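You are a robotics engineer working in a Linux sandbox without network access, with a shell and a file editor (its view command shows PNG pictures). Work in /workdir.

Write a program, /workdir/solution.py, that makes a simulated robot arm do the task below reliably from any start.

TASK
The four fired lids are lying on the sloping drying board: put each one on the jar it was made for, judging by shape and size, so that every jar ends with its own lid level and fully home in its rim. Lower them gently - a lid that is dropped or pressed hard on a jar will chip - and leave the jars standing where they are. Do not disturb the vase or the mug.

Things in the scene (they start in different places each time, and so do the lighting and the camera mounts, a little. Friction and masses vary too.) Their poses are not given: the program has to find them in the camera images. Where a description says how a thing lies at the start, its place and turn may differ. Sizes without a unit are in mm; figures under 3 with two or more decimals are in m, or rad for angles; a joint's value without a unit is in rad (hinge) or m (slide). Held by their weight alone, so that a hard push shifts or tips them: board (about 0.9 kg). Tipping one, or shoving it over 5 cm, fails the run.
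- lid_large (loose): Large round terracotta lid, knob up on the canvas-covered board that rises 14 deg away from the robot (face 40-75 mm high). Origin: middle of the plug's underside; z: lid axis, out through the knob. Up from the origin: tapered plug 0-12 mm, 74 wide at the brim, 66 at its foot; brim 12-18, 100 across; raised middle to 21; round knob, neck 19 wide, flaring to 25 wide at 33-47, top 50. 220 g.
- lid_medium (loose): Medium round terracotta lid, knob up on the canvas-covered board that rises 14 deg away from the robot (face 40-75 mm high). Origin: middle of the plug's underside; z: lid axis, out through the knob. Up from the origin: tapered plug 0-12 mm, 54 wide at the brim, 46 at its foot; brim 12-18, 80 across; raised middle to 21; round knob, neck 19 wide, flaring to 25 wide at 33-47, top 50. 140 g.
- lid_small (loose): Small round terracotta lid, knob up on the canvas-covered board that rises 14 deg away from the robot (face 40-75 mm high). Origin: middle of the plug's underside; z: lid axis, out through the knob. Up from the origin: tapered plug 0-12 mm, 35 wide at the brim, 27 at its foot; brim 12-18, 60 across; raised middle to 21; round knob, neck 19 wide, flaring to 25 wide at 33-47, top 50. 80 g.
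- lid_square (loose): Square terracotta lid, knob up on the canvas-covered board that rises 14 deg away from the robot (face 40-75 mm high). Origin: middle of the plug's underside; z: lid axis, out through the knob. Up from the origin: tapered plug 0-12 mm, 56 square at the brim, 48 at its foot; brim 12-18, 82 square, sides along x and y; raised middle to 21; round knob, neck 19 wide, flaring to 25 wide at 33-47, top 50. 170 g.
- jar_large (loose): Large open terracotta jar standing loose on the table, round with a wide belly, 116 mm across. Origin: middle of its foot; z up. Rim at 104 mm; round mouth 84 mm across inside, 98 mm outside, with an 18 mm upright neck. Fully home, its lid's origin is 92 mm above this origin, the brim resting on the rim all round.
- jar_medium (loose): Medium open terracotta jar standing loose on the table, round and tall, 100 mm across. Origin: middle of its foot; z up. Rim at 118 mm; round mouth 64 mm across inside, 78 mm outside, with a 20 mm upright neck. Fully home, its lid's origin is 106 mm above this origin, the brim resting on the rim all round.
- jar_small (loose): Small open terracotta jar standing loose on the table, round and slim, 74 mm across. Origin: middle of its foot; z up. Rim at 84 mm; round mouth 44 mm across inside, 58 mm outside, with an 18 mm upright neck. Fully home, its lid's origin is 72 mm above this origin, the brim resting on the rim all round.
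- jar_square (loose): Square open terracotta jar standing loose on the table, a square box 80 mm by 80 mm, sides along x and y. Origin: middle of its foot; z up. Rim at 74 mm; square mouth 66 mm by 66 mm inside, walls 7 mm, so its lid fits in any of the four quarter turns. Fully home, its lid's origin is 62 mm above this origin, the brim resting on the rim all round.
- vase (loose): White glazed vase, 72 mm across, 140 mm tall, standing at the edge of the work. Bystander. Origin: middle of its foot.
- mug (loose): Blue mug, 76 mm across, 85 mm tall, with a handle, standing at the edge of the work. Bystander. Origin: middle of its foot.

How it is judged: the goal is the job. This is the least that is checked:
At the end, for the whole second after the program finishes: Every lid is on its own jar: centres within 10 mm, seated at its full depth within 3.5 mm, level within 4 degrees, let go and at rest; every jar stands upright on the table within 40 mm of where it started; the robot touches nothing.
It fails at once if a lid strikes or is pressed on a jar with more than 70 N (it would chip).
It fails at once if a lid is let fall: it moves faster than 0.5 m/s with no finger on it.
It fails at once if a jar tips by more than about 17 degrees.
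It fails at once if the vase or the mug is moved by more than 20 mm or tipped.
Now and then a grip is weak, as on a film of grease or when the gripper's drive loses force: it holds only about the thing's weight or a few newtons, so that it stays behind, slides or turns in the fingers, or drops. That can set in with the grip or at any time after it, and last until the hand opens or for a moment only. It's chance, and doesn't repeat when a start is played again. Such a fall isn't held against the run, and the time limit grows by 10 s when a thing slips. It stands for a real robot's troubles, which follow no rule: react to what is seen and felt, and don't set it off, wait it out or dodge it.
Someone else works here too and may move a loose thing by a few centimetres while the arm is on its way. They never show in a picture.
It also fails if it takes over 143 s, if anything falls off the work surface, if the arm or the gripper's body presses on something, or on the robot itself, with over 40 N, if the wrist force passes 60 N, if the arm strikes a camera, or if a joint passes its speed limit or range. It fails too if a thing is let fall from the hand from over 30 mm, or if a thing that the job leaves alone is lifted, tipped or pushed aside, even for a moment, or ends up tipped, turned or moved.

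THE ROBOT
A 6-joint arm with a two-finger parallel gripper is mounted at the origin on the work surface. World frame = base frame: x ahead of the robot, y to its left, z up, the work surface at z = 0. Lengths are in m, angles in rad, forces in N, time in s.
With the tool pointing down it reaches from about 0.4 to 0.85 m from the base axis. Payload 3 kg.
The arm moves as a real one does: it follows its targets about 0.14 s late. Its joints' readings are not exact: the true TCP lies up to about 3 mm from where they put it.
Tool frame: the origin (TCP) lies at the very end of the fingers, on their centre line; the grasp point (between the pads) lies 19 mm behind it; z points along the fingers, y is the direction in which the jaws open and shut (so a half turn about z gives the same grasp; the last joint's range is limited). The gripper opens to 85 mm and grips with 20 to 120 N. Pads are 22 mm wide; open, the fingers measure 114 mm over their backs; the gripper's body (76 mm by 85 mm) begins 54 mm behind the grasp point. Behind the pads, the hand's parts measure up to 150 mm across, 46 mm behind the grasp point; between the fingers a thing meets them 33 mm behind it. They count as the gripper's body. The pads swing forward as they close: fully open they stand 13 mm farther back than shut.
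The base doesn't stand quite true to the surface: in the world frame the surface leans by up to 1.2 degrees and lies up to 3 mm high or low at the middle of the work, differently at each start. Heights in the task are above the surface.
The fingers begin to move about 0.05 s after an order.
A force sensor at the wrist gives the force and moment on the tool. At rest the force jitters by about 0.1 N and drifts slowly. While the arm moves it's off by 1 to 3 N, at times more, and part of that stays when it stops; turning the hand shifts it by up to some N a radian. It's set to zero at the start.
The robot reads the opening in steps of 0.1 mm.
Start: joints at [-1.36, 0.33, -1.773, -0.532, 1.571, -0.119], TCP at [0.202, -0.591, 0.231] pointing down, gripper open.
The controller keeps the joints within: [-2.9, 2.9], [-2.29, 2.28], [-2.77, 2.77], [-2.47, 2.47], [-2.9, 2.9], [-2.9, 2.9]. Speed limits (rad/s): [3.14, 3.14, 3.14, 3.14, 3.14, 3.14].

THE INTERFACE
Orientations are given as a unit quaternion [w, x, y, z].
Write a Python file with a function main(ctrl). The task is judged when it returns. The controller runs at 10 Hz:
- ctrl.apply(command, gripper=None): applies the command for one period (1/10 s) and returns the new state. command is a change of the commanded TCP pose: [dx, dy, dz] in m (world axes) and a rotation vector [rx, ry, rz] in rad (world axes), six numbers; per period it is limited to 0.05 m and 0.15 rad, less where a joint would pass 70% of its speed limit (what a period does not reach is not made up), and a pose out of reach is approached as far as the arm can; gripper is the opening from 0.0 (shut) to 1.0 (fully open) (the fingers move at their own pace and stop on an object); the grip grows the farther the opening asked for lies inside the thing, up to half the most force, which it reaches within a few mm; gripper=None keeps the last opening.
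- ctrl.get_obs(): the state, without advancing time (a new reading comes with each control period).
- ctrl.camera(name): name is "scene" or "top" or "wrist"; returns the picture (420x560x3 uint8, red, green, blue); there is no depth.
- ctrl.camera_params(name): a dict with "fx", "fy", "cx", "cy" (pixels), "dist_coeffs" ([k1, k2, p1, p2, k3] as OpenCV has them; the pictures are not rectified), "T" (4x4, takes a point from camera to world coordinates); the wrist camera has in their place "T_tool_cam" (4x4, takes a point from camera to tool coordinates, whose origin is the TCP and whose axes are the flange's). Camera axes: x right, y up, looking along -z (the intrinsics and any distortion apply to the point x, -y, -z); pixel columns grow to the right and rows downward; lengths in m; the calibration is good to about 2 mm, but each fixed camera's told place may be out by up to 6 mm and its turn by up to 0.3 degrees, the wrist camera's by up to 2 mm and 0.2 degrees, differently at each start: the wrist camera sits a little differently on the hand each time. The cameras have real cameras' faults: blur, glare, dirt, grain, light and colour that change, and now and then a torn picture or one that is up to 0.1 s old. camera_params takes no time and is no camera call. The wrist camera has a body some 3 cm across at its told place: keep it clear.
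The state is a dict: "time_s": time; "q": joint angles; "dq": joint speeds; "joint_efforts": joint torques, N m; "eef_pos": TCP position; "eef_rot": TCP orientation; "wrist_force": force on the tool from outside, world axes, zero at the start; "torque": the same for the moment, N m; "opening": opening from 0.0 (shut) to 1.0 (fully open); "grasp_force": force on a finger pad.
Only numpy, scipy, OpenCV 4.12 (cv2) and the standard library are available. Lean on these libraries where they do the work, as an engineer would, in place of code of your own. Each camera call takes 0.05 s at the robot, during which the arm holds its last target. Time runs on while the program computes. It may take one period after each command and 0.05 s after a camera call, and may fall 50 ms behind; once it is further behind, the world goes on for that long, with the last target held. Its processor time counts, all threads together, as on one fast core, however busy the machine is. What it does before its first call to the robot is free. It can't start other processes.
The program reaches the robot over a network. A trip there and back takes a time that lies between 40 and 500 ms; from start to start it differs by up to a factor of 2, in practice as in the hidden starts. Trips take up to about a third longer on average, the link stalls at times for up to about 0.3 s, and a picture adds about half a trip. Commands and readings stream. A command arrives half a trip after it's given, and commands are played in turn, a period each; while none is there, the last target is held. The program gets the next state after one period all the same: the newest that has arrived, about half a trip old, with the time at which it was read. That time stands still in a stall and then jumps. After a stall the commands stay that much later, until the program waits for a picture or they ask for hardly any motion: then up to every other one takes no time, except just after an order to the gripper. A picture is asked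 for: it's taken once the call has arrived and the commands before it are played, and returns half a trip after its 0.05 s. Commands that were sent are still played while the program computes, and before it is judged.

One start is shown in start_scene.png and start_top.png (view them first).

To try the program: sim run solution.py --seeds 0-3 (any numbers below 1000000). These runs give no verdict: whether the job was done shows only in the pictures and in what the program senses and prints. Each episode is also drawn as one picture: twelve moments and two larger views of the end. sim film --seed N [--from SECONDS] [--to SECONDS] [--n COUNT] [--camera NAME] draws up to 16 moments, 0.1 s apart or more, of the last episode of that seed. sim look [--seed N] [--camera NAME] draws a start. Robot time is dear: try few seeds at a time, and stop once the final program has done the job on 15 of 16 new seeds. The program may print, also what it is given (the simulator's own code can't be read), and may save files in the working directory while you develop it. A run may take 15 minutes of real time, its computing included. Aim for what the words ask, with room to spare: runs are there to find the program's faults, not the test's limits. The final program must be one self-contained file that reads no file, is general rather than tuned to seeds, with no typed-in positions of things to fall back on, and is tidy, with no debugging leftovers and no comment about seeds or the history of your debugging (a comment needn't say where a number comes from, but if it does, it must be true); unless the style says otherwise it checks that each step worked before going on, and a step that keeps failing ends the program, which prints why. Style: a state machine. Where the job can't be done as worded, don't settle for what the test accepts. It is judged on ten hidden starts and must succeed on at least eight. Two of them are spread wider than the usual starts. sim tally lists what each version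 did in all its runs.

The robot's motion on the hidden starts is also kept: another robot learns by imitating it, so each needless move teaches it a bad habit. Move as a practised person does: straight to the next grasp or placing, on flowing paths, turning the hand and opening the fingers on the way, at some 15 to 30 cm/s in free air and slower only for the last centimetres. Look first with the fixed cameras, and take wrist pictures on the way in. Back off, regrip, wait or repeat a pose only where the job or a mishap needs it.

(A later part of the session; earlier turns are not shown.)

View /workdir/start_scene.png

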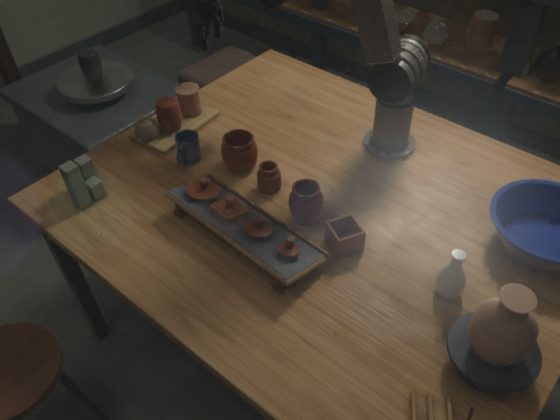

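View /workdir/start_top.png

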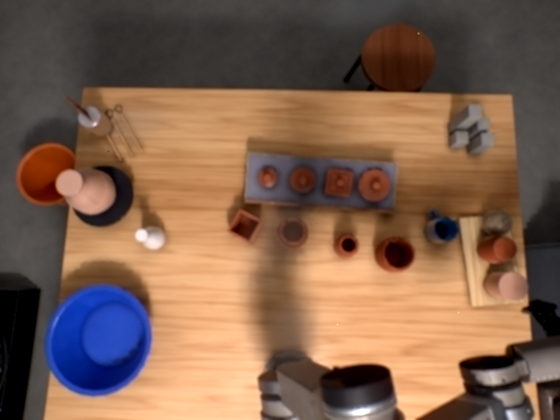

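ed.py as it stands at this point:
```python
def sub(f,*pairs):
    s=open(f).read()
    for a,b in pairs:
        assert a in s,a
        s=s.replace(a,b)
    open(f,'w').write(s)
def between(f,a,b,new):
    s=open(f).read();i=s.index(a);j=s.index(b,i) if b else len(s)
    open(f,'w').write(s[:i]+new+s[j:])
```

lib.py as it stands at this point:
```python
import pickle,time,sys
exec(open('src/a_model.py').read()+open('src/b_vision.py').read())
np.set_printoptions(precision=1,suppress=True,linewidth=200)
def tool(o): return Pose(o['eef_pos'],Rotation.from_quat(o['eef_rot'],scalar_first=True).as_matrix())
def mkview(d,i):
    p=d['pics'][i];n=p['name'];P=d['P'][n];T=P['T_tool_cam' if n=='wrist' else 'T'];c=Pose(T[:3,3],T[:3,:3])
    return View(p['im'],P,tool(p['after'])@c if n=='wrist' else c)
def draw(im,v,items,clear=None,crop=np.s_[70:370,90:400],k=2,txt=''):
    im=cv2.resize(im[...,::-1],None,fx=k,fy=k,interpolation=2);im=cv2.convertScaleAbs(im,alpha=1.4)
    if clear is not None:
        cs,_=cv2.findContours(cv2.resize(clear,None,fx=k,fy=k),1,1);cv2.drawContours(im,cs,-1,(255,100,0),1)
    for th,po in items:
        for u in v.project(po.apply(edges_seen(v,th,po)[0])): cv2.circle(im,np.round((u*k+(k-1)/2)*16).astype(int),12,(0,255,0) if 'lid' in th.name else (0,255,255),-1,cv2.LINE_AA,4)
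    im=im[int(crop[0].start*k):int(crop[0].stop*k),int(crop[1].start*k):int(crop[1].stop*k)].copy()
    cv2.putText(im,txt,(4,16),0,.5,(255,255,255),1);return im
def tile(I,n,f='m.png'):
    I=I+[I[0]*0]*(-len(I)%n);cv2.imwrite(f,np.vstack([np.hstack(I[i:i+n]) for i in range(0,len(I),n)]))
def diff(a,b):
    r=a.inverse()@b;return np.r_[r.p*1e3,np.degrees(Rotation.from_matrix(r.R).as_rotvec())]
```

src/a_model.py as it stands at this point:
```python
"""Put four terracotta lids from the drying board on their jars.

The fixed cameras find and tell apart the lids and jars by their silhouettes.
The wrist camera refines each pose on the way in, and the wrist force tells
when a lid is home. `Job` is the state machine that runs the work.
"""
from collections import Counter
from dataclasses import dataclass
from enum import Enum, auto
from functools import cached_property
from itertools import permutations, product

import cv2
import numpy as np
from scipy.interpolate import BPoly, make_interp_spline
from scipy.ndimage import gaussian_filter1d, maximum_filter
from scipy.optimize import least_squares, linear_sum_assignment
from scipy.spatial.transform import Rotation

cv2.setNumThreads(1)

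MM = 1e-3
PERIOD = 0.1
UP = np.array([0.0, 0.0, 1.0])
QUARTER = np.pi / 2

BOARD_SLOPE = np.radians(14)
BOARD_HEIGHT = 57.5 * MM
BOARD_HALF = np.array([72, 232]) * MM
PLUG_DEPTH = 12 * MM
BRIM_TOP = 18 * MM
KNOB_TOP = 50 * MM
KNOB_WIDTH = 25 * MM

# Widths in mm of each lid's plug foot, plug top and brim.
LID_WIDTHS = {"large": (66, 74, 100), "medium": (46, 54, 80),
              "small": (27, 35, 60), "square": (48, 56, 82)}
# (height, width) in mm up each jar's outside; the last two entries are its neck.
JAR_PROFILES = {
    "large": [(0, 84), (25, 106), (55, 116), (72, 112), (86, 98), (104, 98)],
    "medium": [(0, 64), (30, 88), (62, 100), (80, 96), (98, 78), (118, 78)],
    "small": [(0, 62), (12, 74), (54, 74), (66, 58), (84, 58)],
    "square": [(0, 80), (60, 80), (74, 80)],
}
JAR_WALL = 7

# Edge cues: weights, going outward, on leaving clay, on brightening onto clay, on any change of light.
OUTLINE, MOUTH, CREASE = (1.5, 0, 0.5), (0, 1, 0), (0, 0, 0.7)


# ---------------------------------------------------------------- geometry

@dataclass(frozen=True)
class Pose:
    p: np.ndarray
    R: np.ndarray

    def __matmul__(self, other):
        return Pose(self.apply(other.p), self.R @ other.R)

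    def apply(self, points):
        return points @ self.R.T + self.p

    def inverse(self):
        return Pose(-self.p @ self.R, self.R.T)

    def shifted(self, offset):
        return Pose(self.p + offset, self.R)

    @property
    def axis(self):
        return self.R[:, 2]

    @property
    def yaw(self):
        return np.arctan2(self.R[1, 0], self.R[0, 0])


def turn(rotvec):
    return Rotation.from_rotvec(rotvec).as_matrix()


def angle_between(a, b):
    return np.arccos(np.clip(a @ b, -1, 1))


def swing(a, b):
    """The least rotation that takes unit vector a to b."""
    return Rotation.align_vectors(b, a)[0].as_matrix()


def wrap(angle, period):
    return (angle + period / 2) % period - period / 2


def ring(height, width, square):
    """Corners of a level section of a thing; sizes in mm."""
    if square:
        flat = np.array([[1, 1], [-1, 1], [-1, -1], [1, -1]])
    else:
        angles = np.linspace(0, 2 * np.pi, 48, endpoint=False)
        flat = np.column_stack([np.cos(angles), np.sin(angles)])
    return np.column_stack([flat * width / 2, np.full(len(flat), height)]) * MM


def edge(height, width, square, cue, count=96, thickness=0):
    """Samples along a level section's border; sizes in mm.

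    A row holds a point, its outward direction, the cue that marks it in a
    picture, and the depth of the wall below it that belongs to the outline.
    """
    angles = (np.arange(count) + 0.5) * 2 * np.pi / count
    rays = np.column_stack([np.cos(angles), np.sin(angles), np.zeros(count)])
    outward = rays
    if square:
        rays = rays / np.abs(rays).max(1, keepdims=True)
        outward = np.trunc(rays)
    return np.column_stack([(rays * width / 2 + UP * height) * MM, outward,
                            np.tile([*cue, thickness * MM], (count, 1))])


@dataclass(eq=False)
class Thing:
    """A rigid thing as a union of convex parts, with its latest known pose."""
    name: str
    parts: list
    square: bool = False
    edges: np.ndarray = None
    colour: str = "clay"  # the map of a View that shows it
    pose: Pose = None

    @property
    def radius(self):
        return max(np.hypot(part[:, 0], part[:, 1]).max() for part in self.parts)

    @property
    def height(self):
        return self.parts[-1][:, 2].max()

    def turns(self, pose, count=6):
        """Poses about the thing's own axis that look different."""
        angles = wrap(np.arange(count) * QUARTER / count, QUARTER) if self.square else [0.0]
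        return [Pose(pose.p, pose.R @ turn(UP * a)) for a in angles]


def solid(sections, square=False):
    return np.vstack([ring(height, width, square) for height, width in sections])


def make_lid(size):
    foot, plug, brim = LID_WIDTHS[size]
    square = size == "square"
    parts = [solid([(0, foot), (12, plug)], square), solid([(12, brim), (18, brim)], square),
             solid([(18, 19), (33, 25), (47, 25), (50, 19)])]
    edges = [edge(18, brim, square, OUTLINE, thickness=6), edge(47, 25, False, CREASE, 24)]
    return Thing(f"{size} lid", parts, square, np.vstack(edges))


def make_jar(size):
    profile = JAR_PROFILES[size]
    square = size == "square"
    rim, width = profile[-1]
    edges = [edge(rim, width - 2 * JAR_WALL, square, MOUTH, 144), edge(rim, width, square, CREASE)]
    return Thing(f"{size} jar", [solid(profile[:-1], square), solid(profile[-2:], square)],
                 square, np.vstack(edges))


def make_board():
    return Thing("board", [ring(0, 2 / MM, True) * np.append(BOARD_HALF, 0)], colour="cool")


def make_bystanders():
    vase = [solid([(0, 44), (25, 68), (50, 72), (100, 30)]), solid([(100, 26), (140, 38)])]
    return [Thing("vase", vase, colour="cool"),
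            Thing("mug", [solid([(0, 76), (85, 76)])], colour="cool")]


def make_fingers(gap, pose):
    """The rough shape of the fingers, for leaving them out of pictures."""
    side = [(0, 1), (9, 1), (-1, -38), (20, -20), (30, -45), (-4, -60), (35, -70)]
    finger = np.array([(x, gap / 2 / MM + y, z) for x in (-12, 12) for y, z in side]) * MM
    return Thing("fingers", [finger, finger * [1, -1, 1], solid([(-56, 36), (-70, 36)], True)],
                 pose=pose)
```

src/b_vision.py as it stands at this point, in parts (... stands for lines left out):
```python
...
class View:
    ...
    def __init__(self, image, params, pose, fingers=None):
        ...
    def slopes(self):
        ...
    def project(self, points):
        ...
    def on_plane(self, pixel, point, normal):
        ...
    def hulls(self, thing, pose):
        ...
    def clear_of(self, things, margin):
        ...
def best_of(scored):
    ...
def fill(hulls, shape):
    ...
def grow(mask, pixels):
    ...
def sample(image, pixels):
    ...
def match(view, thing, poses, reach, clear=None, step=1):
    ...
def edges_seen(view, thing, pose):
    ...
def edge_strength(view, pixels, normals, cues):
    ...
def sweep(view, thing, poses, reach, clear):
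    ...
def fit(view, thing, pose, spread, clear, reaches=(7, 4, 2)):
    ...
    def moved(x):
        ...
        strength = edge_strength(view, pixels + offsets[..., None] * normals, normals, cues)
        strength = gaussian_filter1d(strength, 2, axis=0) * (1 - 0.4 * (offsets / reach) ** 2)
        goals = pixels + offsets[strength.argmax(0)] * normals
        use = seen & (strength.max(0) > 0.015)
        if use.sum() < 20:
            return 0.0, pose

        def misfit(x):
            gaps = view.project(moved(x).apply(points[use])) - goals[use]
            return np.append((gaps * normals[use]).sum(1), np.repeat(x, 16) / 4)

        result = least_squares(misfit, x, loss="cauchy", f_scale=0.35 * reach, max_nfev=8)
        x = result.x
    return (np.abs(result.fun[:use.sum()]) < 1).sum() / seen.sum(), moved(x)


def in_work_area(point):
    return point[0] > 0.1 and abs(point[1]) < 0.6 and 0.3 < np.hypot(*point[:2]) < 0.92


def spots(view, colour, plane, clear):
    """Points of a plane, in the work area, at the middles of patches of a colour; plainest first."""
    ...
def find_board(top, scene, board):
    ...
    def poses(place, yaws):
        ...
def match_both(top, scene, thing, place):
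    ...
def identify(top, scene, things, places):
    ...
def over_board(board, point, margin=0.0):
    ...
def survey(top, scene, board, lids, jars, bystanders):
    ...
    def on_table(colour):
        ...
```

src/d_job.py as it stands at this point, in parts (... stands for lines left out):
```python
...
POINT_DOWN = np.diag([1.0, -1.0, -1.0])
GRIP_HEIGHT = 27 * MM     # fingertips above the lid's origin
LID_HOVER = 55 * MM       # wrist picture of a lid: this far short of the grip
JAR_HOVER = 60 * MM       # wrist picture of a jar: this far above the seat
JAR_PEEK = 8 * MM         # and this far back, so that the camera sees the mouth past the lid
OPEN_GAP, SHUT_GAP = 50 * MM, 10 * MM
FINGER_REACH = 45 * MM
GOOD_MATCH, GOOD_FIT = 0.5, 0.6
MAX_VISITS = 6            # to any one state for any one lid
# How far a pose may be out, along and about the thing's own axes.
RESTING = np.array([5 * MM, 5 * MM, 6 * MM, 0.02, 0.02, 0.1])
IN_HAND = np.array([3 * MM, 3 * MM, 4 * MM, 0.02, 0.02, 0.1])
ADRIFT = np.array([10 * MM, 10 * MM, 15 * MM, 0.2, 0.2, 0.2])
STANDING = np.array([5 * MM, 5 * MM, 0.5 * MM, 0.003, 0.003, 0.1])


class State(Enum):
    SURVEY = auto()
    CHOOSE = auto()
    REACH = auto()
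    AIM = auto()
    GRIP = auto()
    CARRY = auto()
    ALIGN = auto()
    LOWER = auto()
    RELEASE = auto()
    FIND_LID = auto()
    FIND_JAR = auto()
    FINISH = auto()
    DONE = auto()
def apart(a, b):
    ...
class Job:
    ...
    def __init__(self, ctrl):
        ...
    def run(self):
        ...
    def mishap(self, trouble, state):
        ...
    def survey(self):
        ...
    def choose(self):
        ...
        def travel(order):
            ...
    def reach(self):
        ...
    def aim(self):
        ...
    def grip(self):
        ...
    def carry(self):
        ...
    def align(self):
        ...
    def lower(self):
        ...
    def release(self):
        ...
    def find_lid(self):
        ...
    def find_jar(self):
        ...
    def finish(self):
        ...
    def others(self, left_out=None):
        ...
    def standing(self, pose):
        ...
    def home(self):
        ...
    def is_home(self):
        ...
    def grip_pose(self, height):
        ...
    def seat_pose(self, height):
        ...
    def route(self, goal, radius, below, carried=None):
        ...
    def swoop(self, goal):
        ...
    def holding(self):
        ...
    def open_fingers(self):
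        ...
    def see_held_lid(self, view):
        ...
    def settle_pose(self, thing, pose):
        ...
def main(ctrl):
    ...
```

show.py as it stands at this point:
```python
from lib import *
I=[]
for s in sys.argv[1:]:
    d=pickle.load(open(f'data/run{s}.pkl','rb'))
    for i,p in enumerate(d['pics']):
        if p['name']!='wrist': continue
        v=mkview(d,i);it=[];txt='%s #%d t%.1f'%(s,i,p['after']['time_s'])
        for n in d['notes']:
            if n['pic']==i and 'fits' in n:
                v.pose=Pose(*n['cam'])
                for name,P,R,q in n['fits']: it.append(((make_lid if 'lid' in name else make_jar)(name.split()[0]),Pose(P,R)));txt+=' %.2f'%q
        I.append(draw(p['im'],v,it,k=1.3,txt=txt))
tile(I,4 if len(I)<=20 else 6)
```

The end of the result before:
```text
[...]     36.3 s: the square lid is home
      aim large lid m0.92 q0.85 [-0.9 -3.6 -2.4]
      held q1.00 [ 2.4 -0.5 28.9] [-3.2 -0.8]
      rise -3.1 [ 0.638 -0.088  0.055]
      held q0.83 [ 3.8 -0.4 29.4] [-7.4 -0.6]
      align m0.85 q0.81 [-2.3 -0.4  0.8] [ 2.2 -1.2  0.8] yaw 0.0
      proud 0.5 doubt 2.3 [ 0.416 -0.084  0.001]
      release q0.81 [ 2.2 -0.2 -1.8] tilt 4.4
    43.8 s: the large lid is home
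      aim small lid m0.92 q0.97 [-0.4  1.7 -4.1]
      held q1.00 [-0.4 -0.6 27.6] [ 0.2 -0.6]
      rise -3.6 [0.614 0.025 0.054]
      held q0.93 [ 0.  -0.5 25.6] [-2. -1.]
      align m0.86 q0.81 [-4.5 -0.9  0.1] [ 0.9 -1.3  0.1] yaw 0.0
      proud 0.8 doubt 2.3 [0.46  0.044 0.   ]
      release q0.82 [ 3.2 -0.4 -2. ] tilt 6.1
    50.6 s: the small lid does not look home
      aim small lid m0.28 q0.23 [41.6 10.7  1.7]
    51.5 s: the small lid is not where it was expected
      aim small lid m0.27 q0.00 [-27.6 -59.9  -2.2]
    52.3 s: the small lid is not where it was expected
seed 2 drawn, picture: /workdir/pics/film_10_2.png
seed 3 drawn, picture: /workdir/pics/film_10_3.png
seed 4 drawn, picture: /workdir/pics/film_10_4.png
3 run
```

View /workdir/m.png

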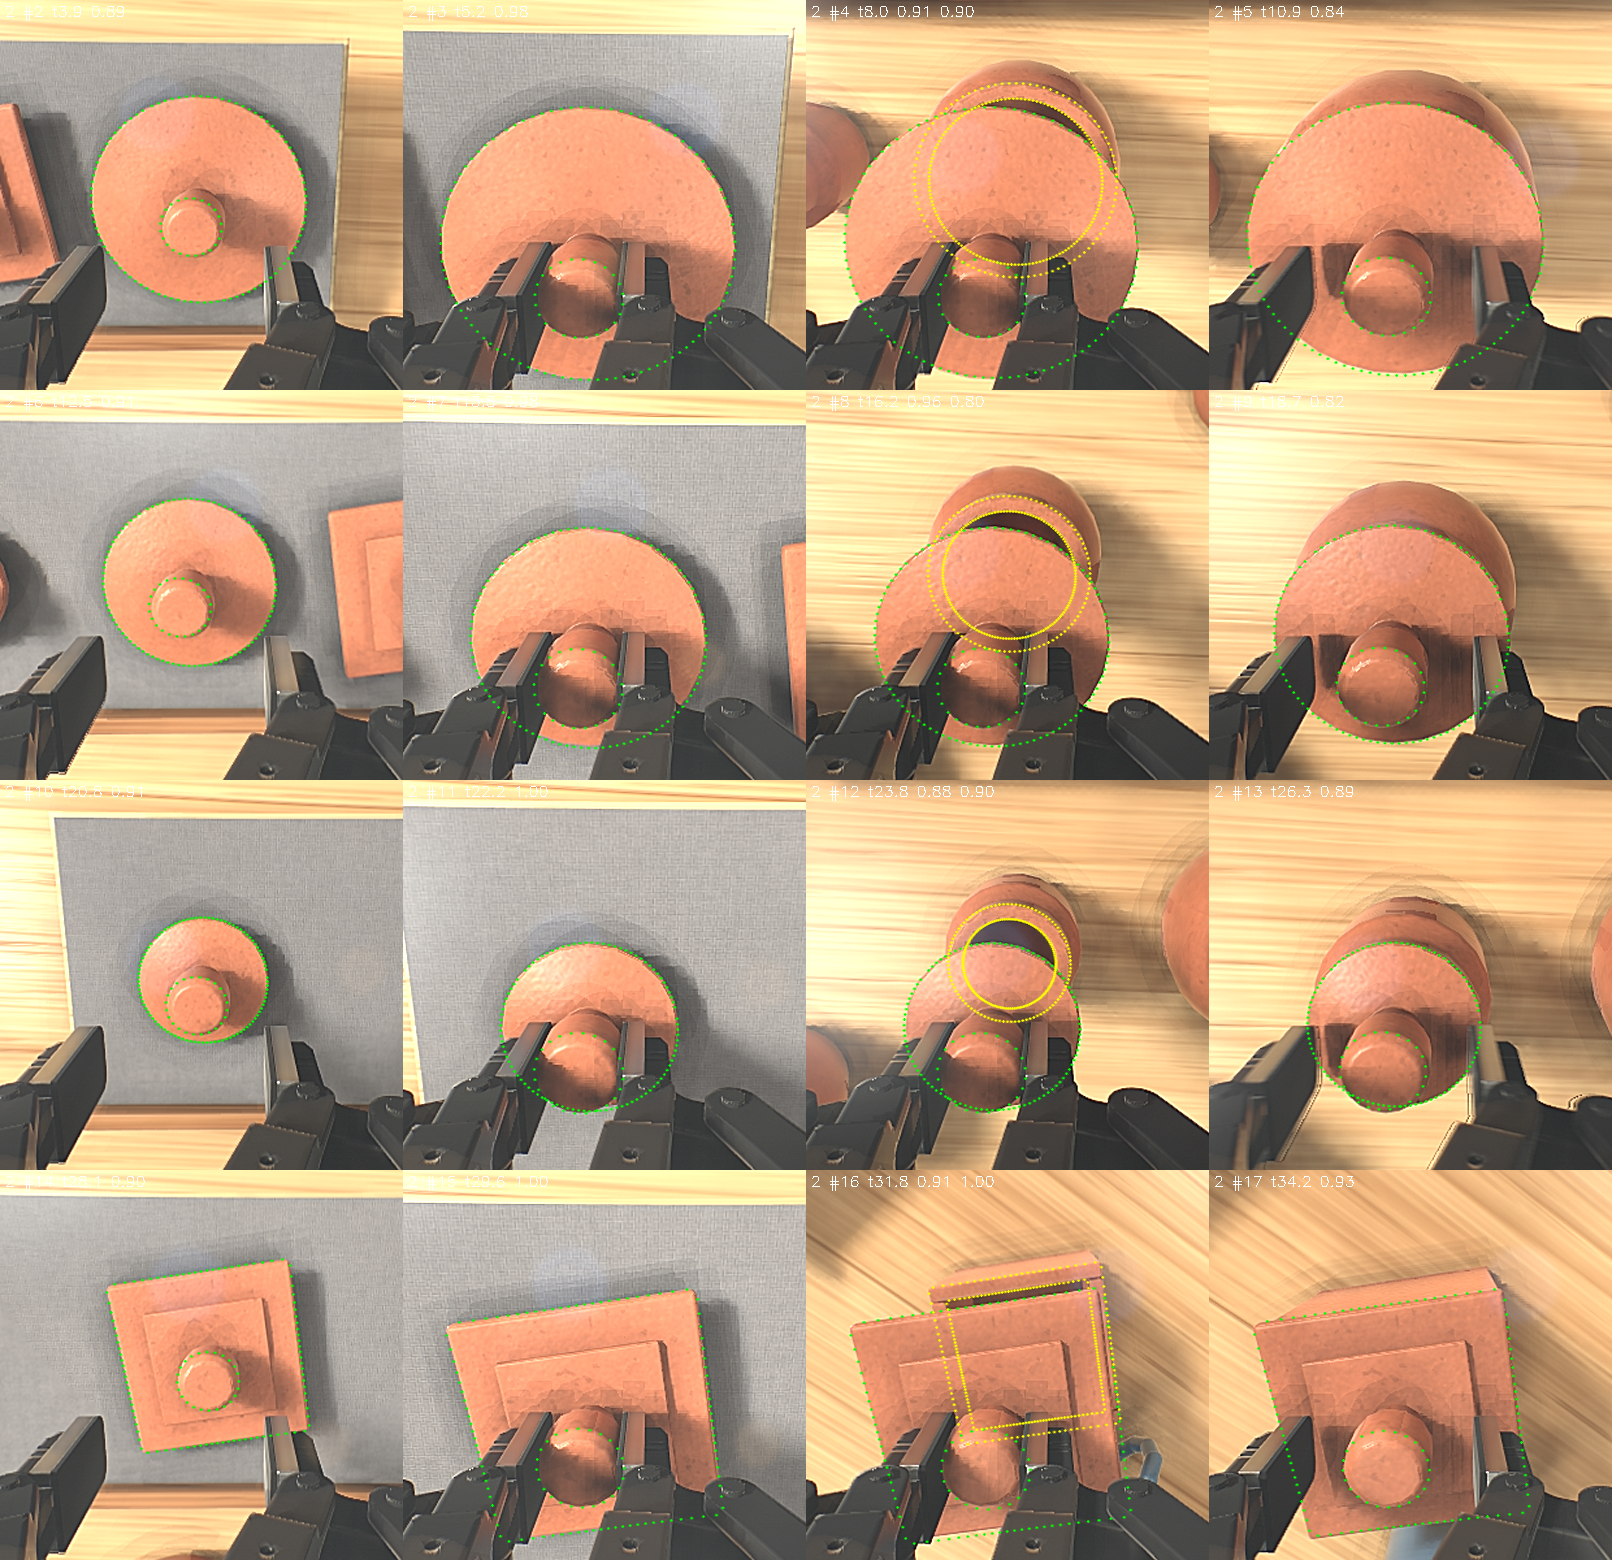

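```bash
cd /workdir; sed -i 's/alpha=1.4/alpha=130\/im.mean()*.85/' lib.py; python3 show.py 4
```

View /workdir/m.png

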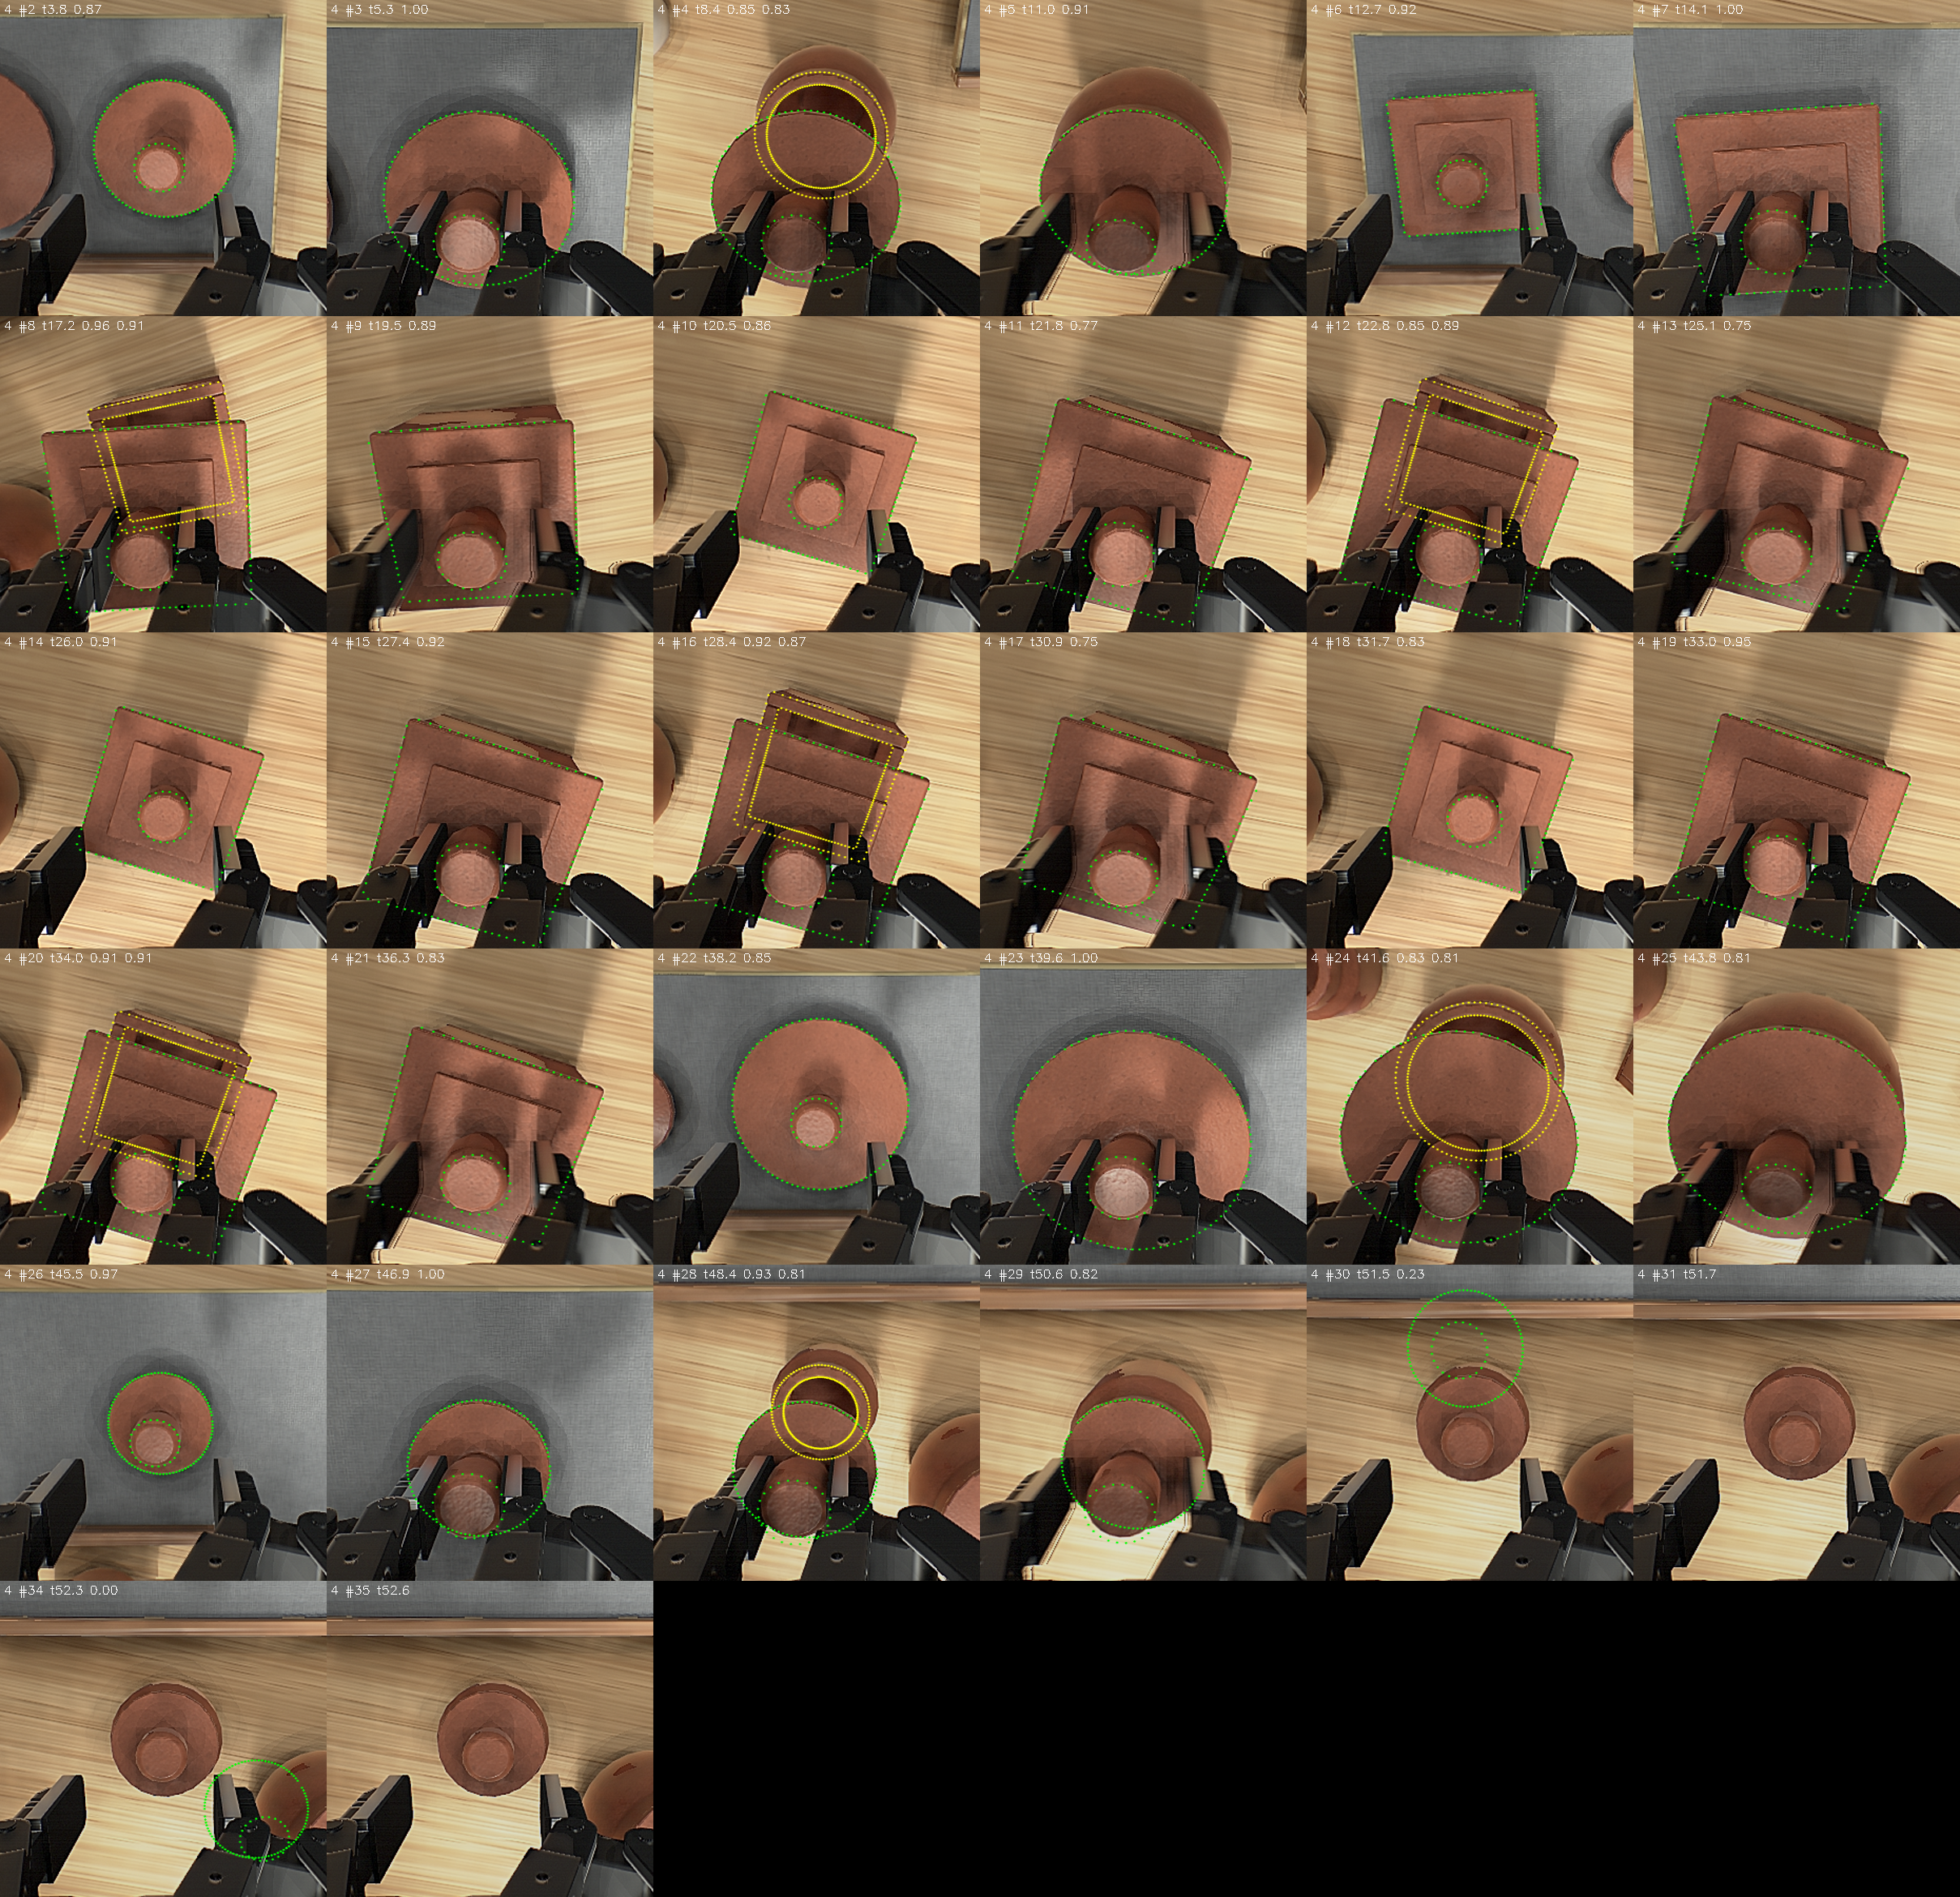

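```bash
cd /workdir; python3 - <<'E'
from ed import *
sub('src/a_model.py',("edge(47, 25, False, CREASE, 24)","edge(50, 21, False, CREASE, 16)"),
('''[finger, finger * [1, -1, 1], solid([(-56, 36), (-70, 36)], True)],
                 pose=pose)''',"[finger, finger * [1, -1, 1]], pose=pose)"),
("[(0, 1), (9, 1), (-1, -38), (20, -20), (30, -45), (-4, -60), (35, -70)]","[(0, 0), (9, 0), (28, -35), (35, -70), (0, -70)]"),("(50, 19)])","(50, 21)])"))
between('src/b_vision.py','        def misfit','def in_work_area','''        def misses(x):
            return ((view.project(moved(x).apply(points[use])) - goals[use]) * normals[use]).sum(1)

        soft = 0.4 * reach  # pixels; misses beyond this are taken for stray edges
        x = least_squares(lambda x: np.append(0.8 * soft * np.arctan(misses(x) / soft), x),
                          x, max_nfev=8, ftol=1e-3).x
    return (np.abs(misses(x)) < 1.2).sum() / seen.sum(), moved(x)


''')
E
cat > t6.py <<'E'
from lib import *
exec(open('src/d_job.py').read().split('class State')[0]);I=[]
for s in sys.argv[1:]:
    d=pickle.load(open(f'data/run{s}.pkl','rb'))
    for n in d['notes']:
        if 'state' in n: st=n['state'];continue
        name,P,R,q0=n['fits'][0]
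        if 'lid' not in name: continue
        pic=d['pics'][n['pic']];v=mkview(d,n['pic']);T=tool(pic['after']);l=make_lid(name.split()[0]);cl=v.clear_of([make_fingers(pic['after']['opening']*.085,T)],3)
        g=Pose(T.apply(UP*.028),swing(R[:,2],-T.axis)@R) if st!='AIM' else Pose(P,R)
        if st=='RELEASE': g=Pose(g.p,swing(g.axis,UP)@g.R)
        q,p=fit(v,l,g,IN_HAND,cl);q2,p2=fit(v,l,p,ADRIFT,cl)
        print(s,st[:4].ljust(4),name[:3],'%.2f %.2f'%(q,q2),diff(g,p)[:5],diff(g,p2)[:5])
        if s=='4' and len(I)<12:I.append(draw(pic['im'],v,[(l,p2)],cl,k=1.4))
tile(I,4)
E
python3 t6.py 2 3 4
```

View /workdir/m.png

```text
2 AIM  lar 0.97 0.97 [ 1.4  0.8 -1.4  0.2 -0.6] [ 1.4  0.8 -1.4  0.3 -0.7]
2 GRIP lar 0.96 0.96 [ 0.   1.5 -0.3  0.8 -1.1] [ 0.1  1.6 -0.3  1.5 -1.3]
2 ALIG lar 0.90 0.93 [-0.1  1.4 -0.9  0.4 -1. ] [-0.   1.6 -0.8  1.4 -1.3]
2 RELE lar 0.90 0.85 [ 2.   1.  -0.6  0.2 -1.3] [ 2.1  1.  -0.4  0.3 -1.7]
2 AIM  med 0.96 0.96 [ 1.5  1.4 -1.9  0.5 -0.6] [ 1.5  1.4 -1.9  0.8 -0.8]
2 GRIP med 0.92 0.97 [ 0.   1.5 -0.3  0.5 -1.2] [ 0.   1.9 -0.5  2.1 -1.5]
2 ALIG med 0.94 0.94 [-0.1  1.4 -1.1  0.3 -1.5] [-0.   1.6 -1.2  1.4 -1.7]
2 RELE med 0.84 0.83 [ 1.   2.6 -1.   0.7 -2. ] [ 1.2  2.7 -0.7  0.9 -2.4]
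2 AIM  sma 0.96 0.96 [ 2.4 -0.8 -3.3  0.3 -0. ] [ 2.4 -0.8 -3.3  0.4 -0. ]
2 GRIP sma 0.95 0.92 [1.  1.2 1.1 0.8 0.9] [1.1 1.9 1.2 3.2 0.6]
2 ALIG sma 0.92 0.90 [0.6 1.4 0.4 1.  0.9] [0.6 1.7 0.5 1.6 1. ]
2 RELE sma 0.76 0.76 [ 0.9  2.3 -2.4  0.7 -1.6] [ 1.1  2.2 -2.5  0.7 -2.1]
2 AIM  squ 0.95 0.97 [ 1.4 -1.1 -1.9 -1.1 -0.3] [ 1.4 -1.2 -1.9 -1.6  0.1]
2 GRIP squ 1.00 1.00 [-0.3  0.4 -1.2 -0.2 -0.9] [-0.2  0.4 -1.2 -0.3 -1. ]
2 ALIG squ 0.85 0.84 [ 0.2 -0.6 -0.6  0.6 -1.7] [ 0.5 -0.6 -0.6  1.1 -2.6]
2 RELE squ 0.90 0.89 [-0.1 -0.2 -1.5 -0.5 -0.9] [-0.  -0.2 -1.4 -0.6 -0.9]
3 AIM  med 0.98 0.98 [ 0.9  0.7 -1.4 -0.2 -0.6] [ 1.   0.7 -1.3 -0.4 -0.7]
3 GRIP med 0.97 0.97 [-0.2  1.3 -0.4  0.5 -0.8] [-0.1  1.6 -0.4  1.5 -1.2]
3 ALIG med 0.85 0.92 [-0.1  1.4 -0.8  0.4 -1.3] [ 0.   1.6 -0.7  1.6 -1.7]
3 RELE med 0.77 0.77 [-0.   1.6 -1.5  0.7 -1.8] [ 0.2  1.9 -1.4  1.6 -2.4]
3 AIM  lar 0.97 0.97 [ 1.1  1.9 -1.6 -0.1 -0.5] [ 1.2  1.9 -1.5  0.  -0.7]
3 GRIP lar 0.96 0.96 [-0.2  1.6 -0.8  0.7 -0.8] [-0.1  1.7 -0.8  1.2 -1. ]
3 ALIG lar 0.90 0.74 [ 0.   1.5 -0.7  0.6 -0.7] [ 1.9  1.1  3.1  1.4 -0.6]
3 RELE lar 0.89 0.89 [ 1.2  2.2 -1.3  0.2 -1.6] [ 1.3  2.2 -1.3  0.2 -1.7]
3 AIM  sma 0.96 0.97 [ 1.6 -0.  -1.8 -0.  -0.8] [ 1.7 -0.  -1.7  0.  -1. ]
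3 GRIP sma 0.85 0.88 [-0.4  0.7  3.5  0.5  1.2] [-0.4  1.9  4.   4.8  1.8]
3 ALIG sma 0.84 0.89 [-0.3  0.8  3.2  0.5  1. ] [-0.7  1.6  3.4  3.5  2.4]
3 RELE sma 0.75 0.75 [-0.9  1.6 -0.8  0.6 -1.5] [-0.7  1.7 -0.8  0.9 -2. ]
3 AIM  squ 0.96 0.94 [ 1.2 -0.2 -1.8 -0.9 -0.3] [ 1.3 -0.2 -1.8 -1.3 -0.3]
3 GRIP squ 0.97 0.97 [-0.6  0.7 -1.1  0.3 -0.7] [-0.6  0.8 -1.2  0.8 -0.8]
3 ALIG squ 0.94 0.95 [-0.7  0.5 -1.7 -0.2 -0.6] [-0.7  0.6 -1.8 -0.1 -0.6]
3 RELE squ 0.89 0.90 [ 0.4  1.4 -1.7  0.6 -1.6] [ 0.4  1.5 -1.7  0.8 -1.8]
4 AIM  med 0.98 0.96 [ 1.   0.1 -2.1 -0.5  0.4] [ 0.9 -0.  -2.2 -1.1  0.6]
4 GRIP med 0.97 0.97 [-0.1  0.6 -0.3 -0.7 -0.9] [-0.1  0.5 -0.3 -1.1 -0.9]
4 ALIG med 0.92 0.89 [-0.4  0.7 -1.9 -0.1 -0.2] [-0.4  0.8 -2.   0.2 -0.3]
4 RELE med 0.93 0.89 [ 2.1  0.7 -3.9 -0.3 -1.4] [ 2.   0.8 -4.1 -0.5 -1.4]
4 AIM  squ 0.94 0.98 [-0.5 -0.3 -2.7  0.4  0.1] [-0.6 -0.1 -3.1  1.7  0.1]
4 GRIP squ 0.97 0.94 [-0.5  0.5 -1.   0.  -0.1] [-0.3  0.1 -0.3 -1.5 -0.6]
4 ALIG squ 0.98 0.97 [-1.   0.8 -2.  -0.1 -0.9] [-1.   0.7 -2.  -0.2 -1. ]
4 RELE squ 0.89 0.90 [-0.9 -0.  -1.8 -0.8 -0. ] [-0.9 -0.2 -1.8 -1.2 -0.1]
4 AIM  squ 0.98 0.99 [-0.4  0.   1.1  1.3  1.1] [-0.4  0.2  1.2  2.   1.3]
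4 GRIP squ 0.94 0.93 [-1.7  2.5 -0.8  0.7  2.2] [-1.8  2.7 -0.7  2.1  2.9]
4 ALIG squ 0.92 0.95 [-1.6  2.3 -1.1  0.4  1.6] [-1.7  2.6 -1.   2.9  1.9]
4 RELE squ 0.91 0.90 [ 0.4  1.5 -1.9 -0.7 -0. ] [ 0.4  1.5 -1.9 -1.  -0.1]
4 AIM  squ 0.99 0.99 [ 0.  -0.6  2.4 -0.8 -0.6] [ 0.1 -0.8  2.5 -1.2 -0.6]
4 GRIP squ 0.95 0.94 [-2.2  0.2 -0.6 -0.3  0.9] [-2.2  0.  -0.6 -1.5  0.8]
4 ALIG squ 0.94 0.95 [-2.4  0.  -1.  -0.5  0.7] [-2.4 -0.1 -1.  -1.5  0.7]
4 RELE squ 0.87 0.90 [-1.3  0.5 -0.5 -0.6  0.1] [-1.2  0.4 -0.5 -0.9 -0.1]
4 AIM  squ 0.97 0.99 [-0.2 -0.5  2.  -1.9  0.8] [-0.2 -0.7  2.2 -2.6  0.9]
4 GRIP squ 0.95 0.94 [-1.  -0.3 -2.8 -1.   2.9] [-1.1 -0.4 -2.7 -1.3  3.5]
4 ALIG squ 0.96 0.96 [-1.  -0.4 -3.1 -1.1  2.5] [-1.  -0.8 -2.9 -3.7  2.9]
4 RELE squ 0.89 0.88 [ 0.7  0.5 -3.9 -0.7 -0.1] [ 0.7  0.5 -3.9 -0.9 -0.3]
4 AIM  lar 0.93 0.93 [ 3.5  1.7 -2.4 -0.6 -1.2] [ 3.6  1.6 -2.1 -1.3 -1.6]
4 GRIP lar 0.90 0.99 [ 2.4  0.5 -0.4 -1.  -2.5] [ 2.8  0.3  0.3 -1.3 -3.3]
4 ALIG lar 0.81 0.96 [ 2.3  0.3 -1.1 -0.6 -2.4] [ 2.6  0.1 -0.4 -1.4 -3.4]
4 RELE lar 0.34 0.83 [ 4.4 -1.7  1.8 -0.1  0.2] [ 5.2 -0.8 -1.9 -1.  -1. ]
4 AIM  sma 0.97 0.98 [ 1.4  0.3 -1.9 -1.1 -0.3] [ 1.4  0.2 -1.9 -1.3 -0.2]
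4 GRIP sma 0.89 0.89 [-0.1  0.5  2.4 -0.2  0.2] [-0.   0.4  2.6 -0.8  0.3]
4 ALIG sma 0.87 0.90 [-1.1  0.7  1.1 -0.4  0.6] [-1.   1.3  1.   1.6  0.3]
4 RELE sma 0.78 0.81 [ 0.6  0.8 -2.4  0.1 -1.2] [ 0.7  0.6 -2.6 -0.3 -1.6]
4 AIM  sma 0.28 0.26 [-4.1 -0.8  0.1 -0.1  0.3] [-6.  -3.1  2.8 -7.4  4.1]
4 AIM  sma 0.00 0.00 [0. 0. 0. 0. 0.] [0. 0. 0. 0. 0.]
```

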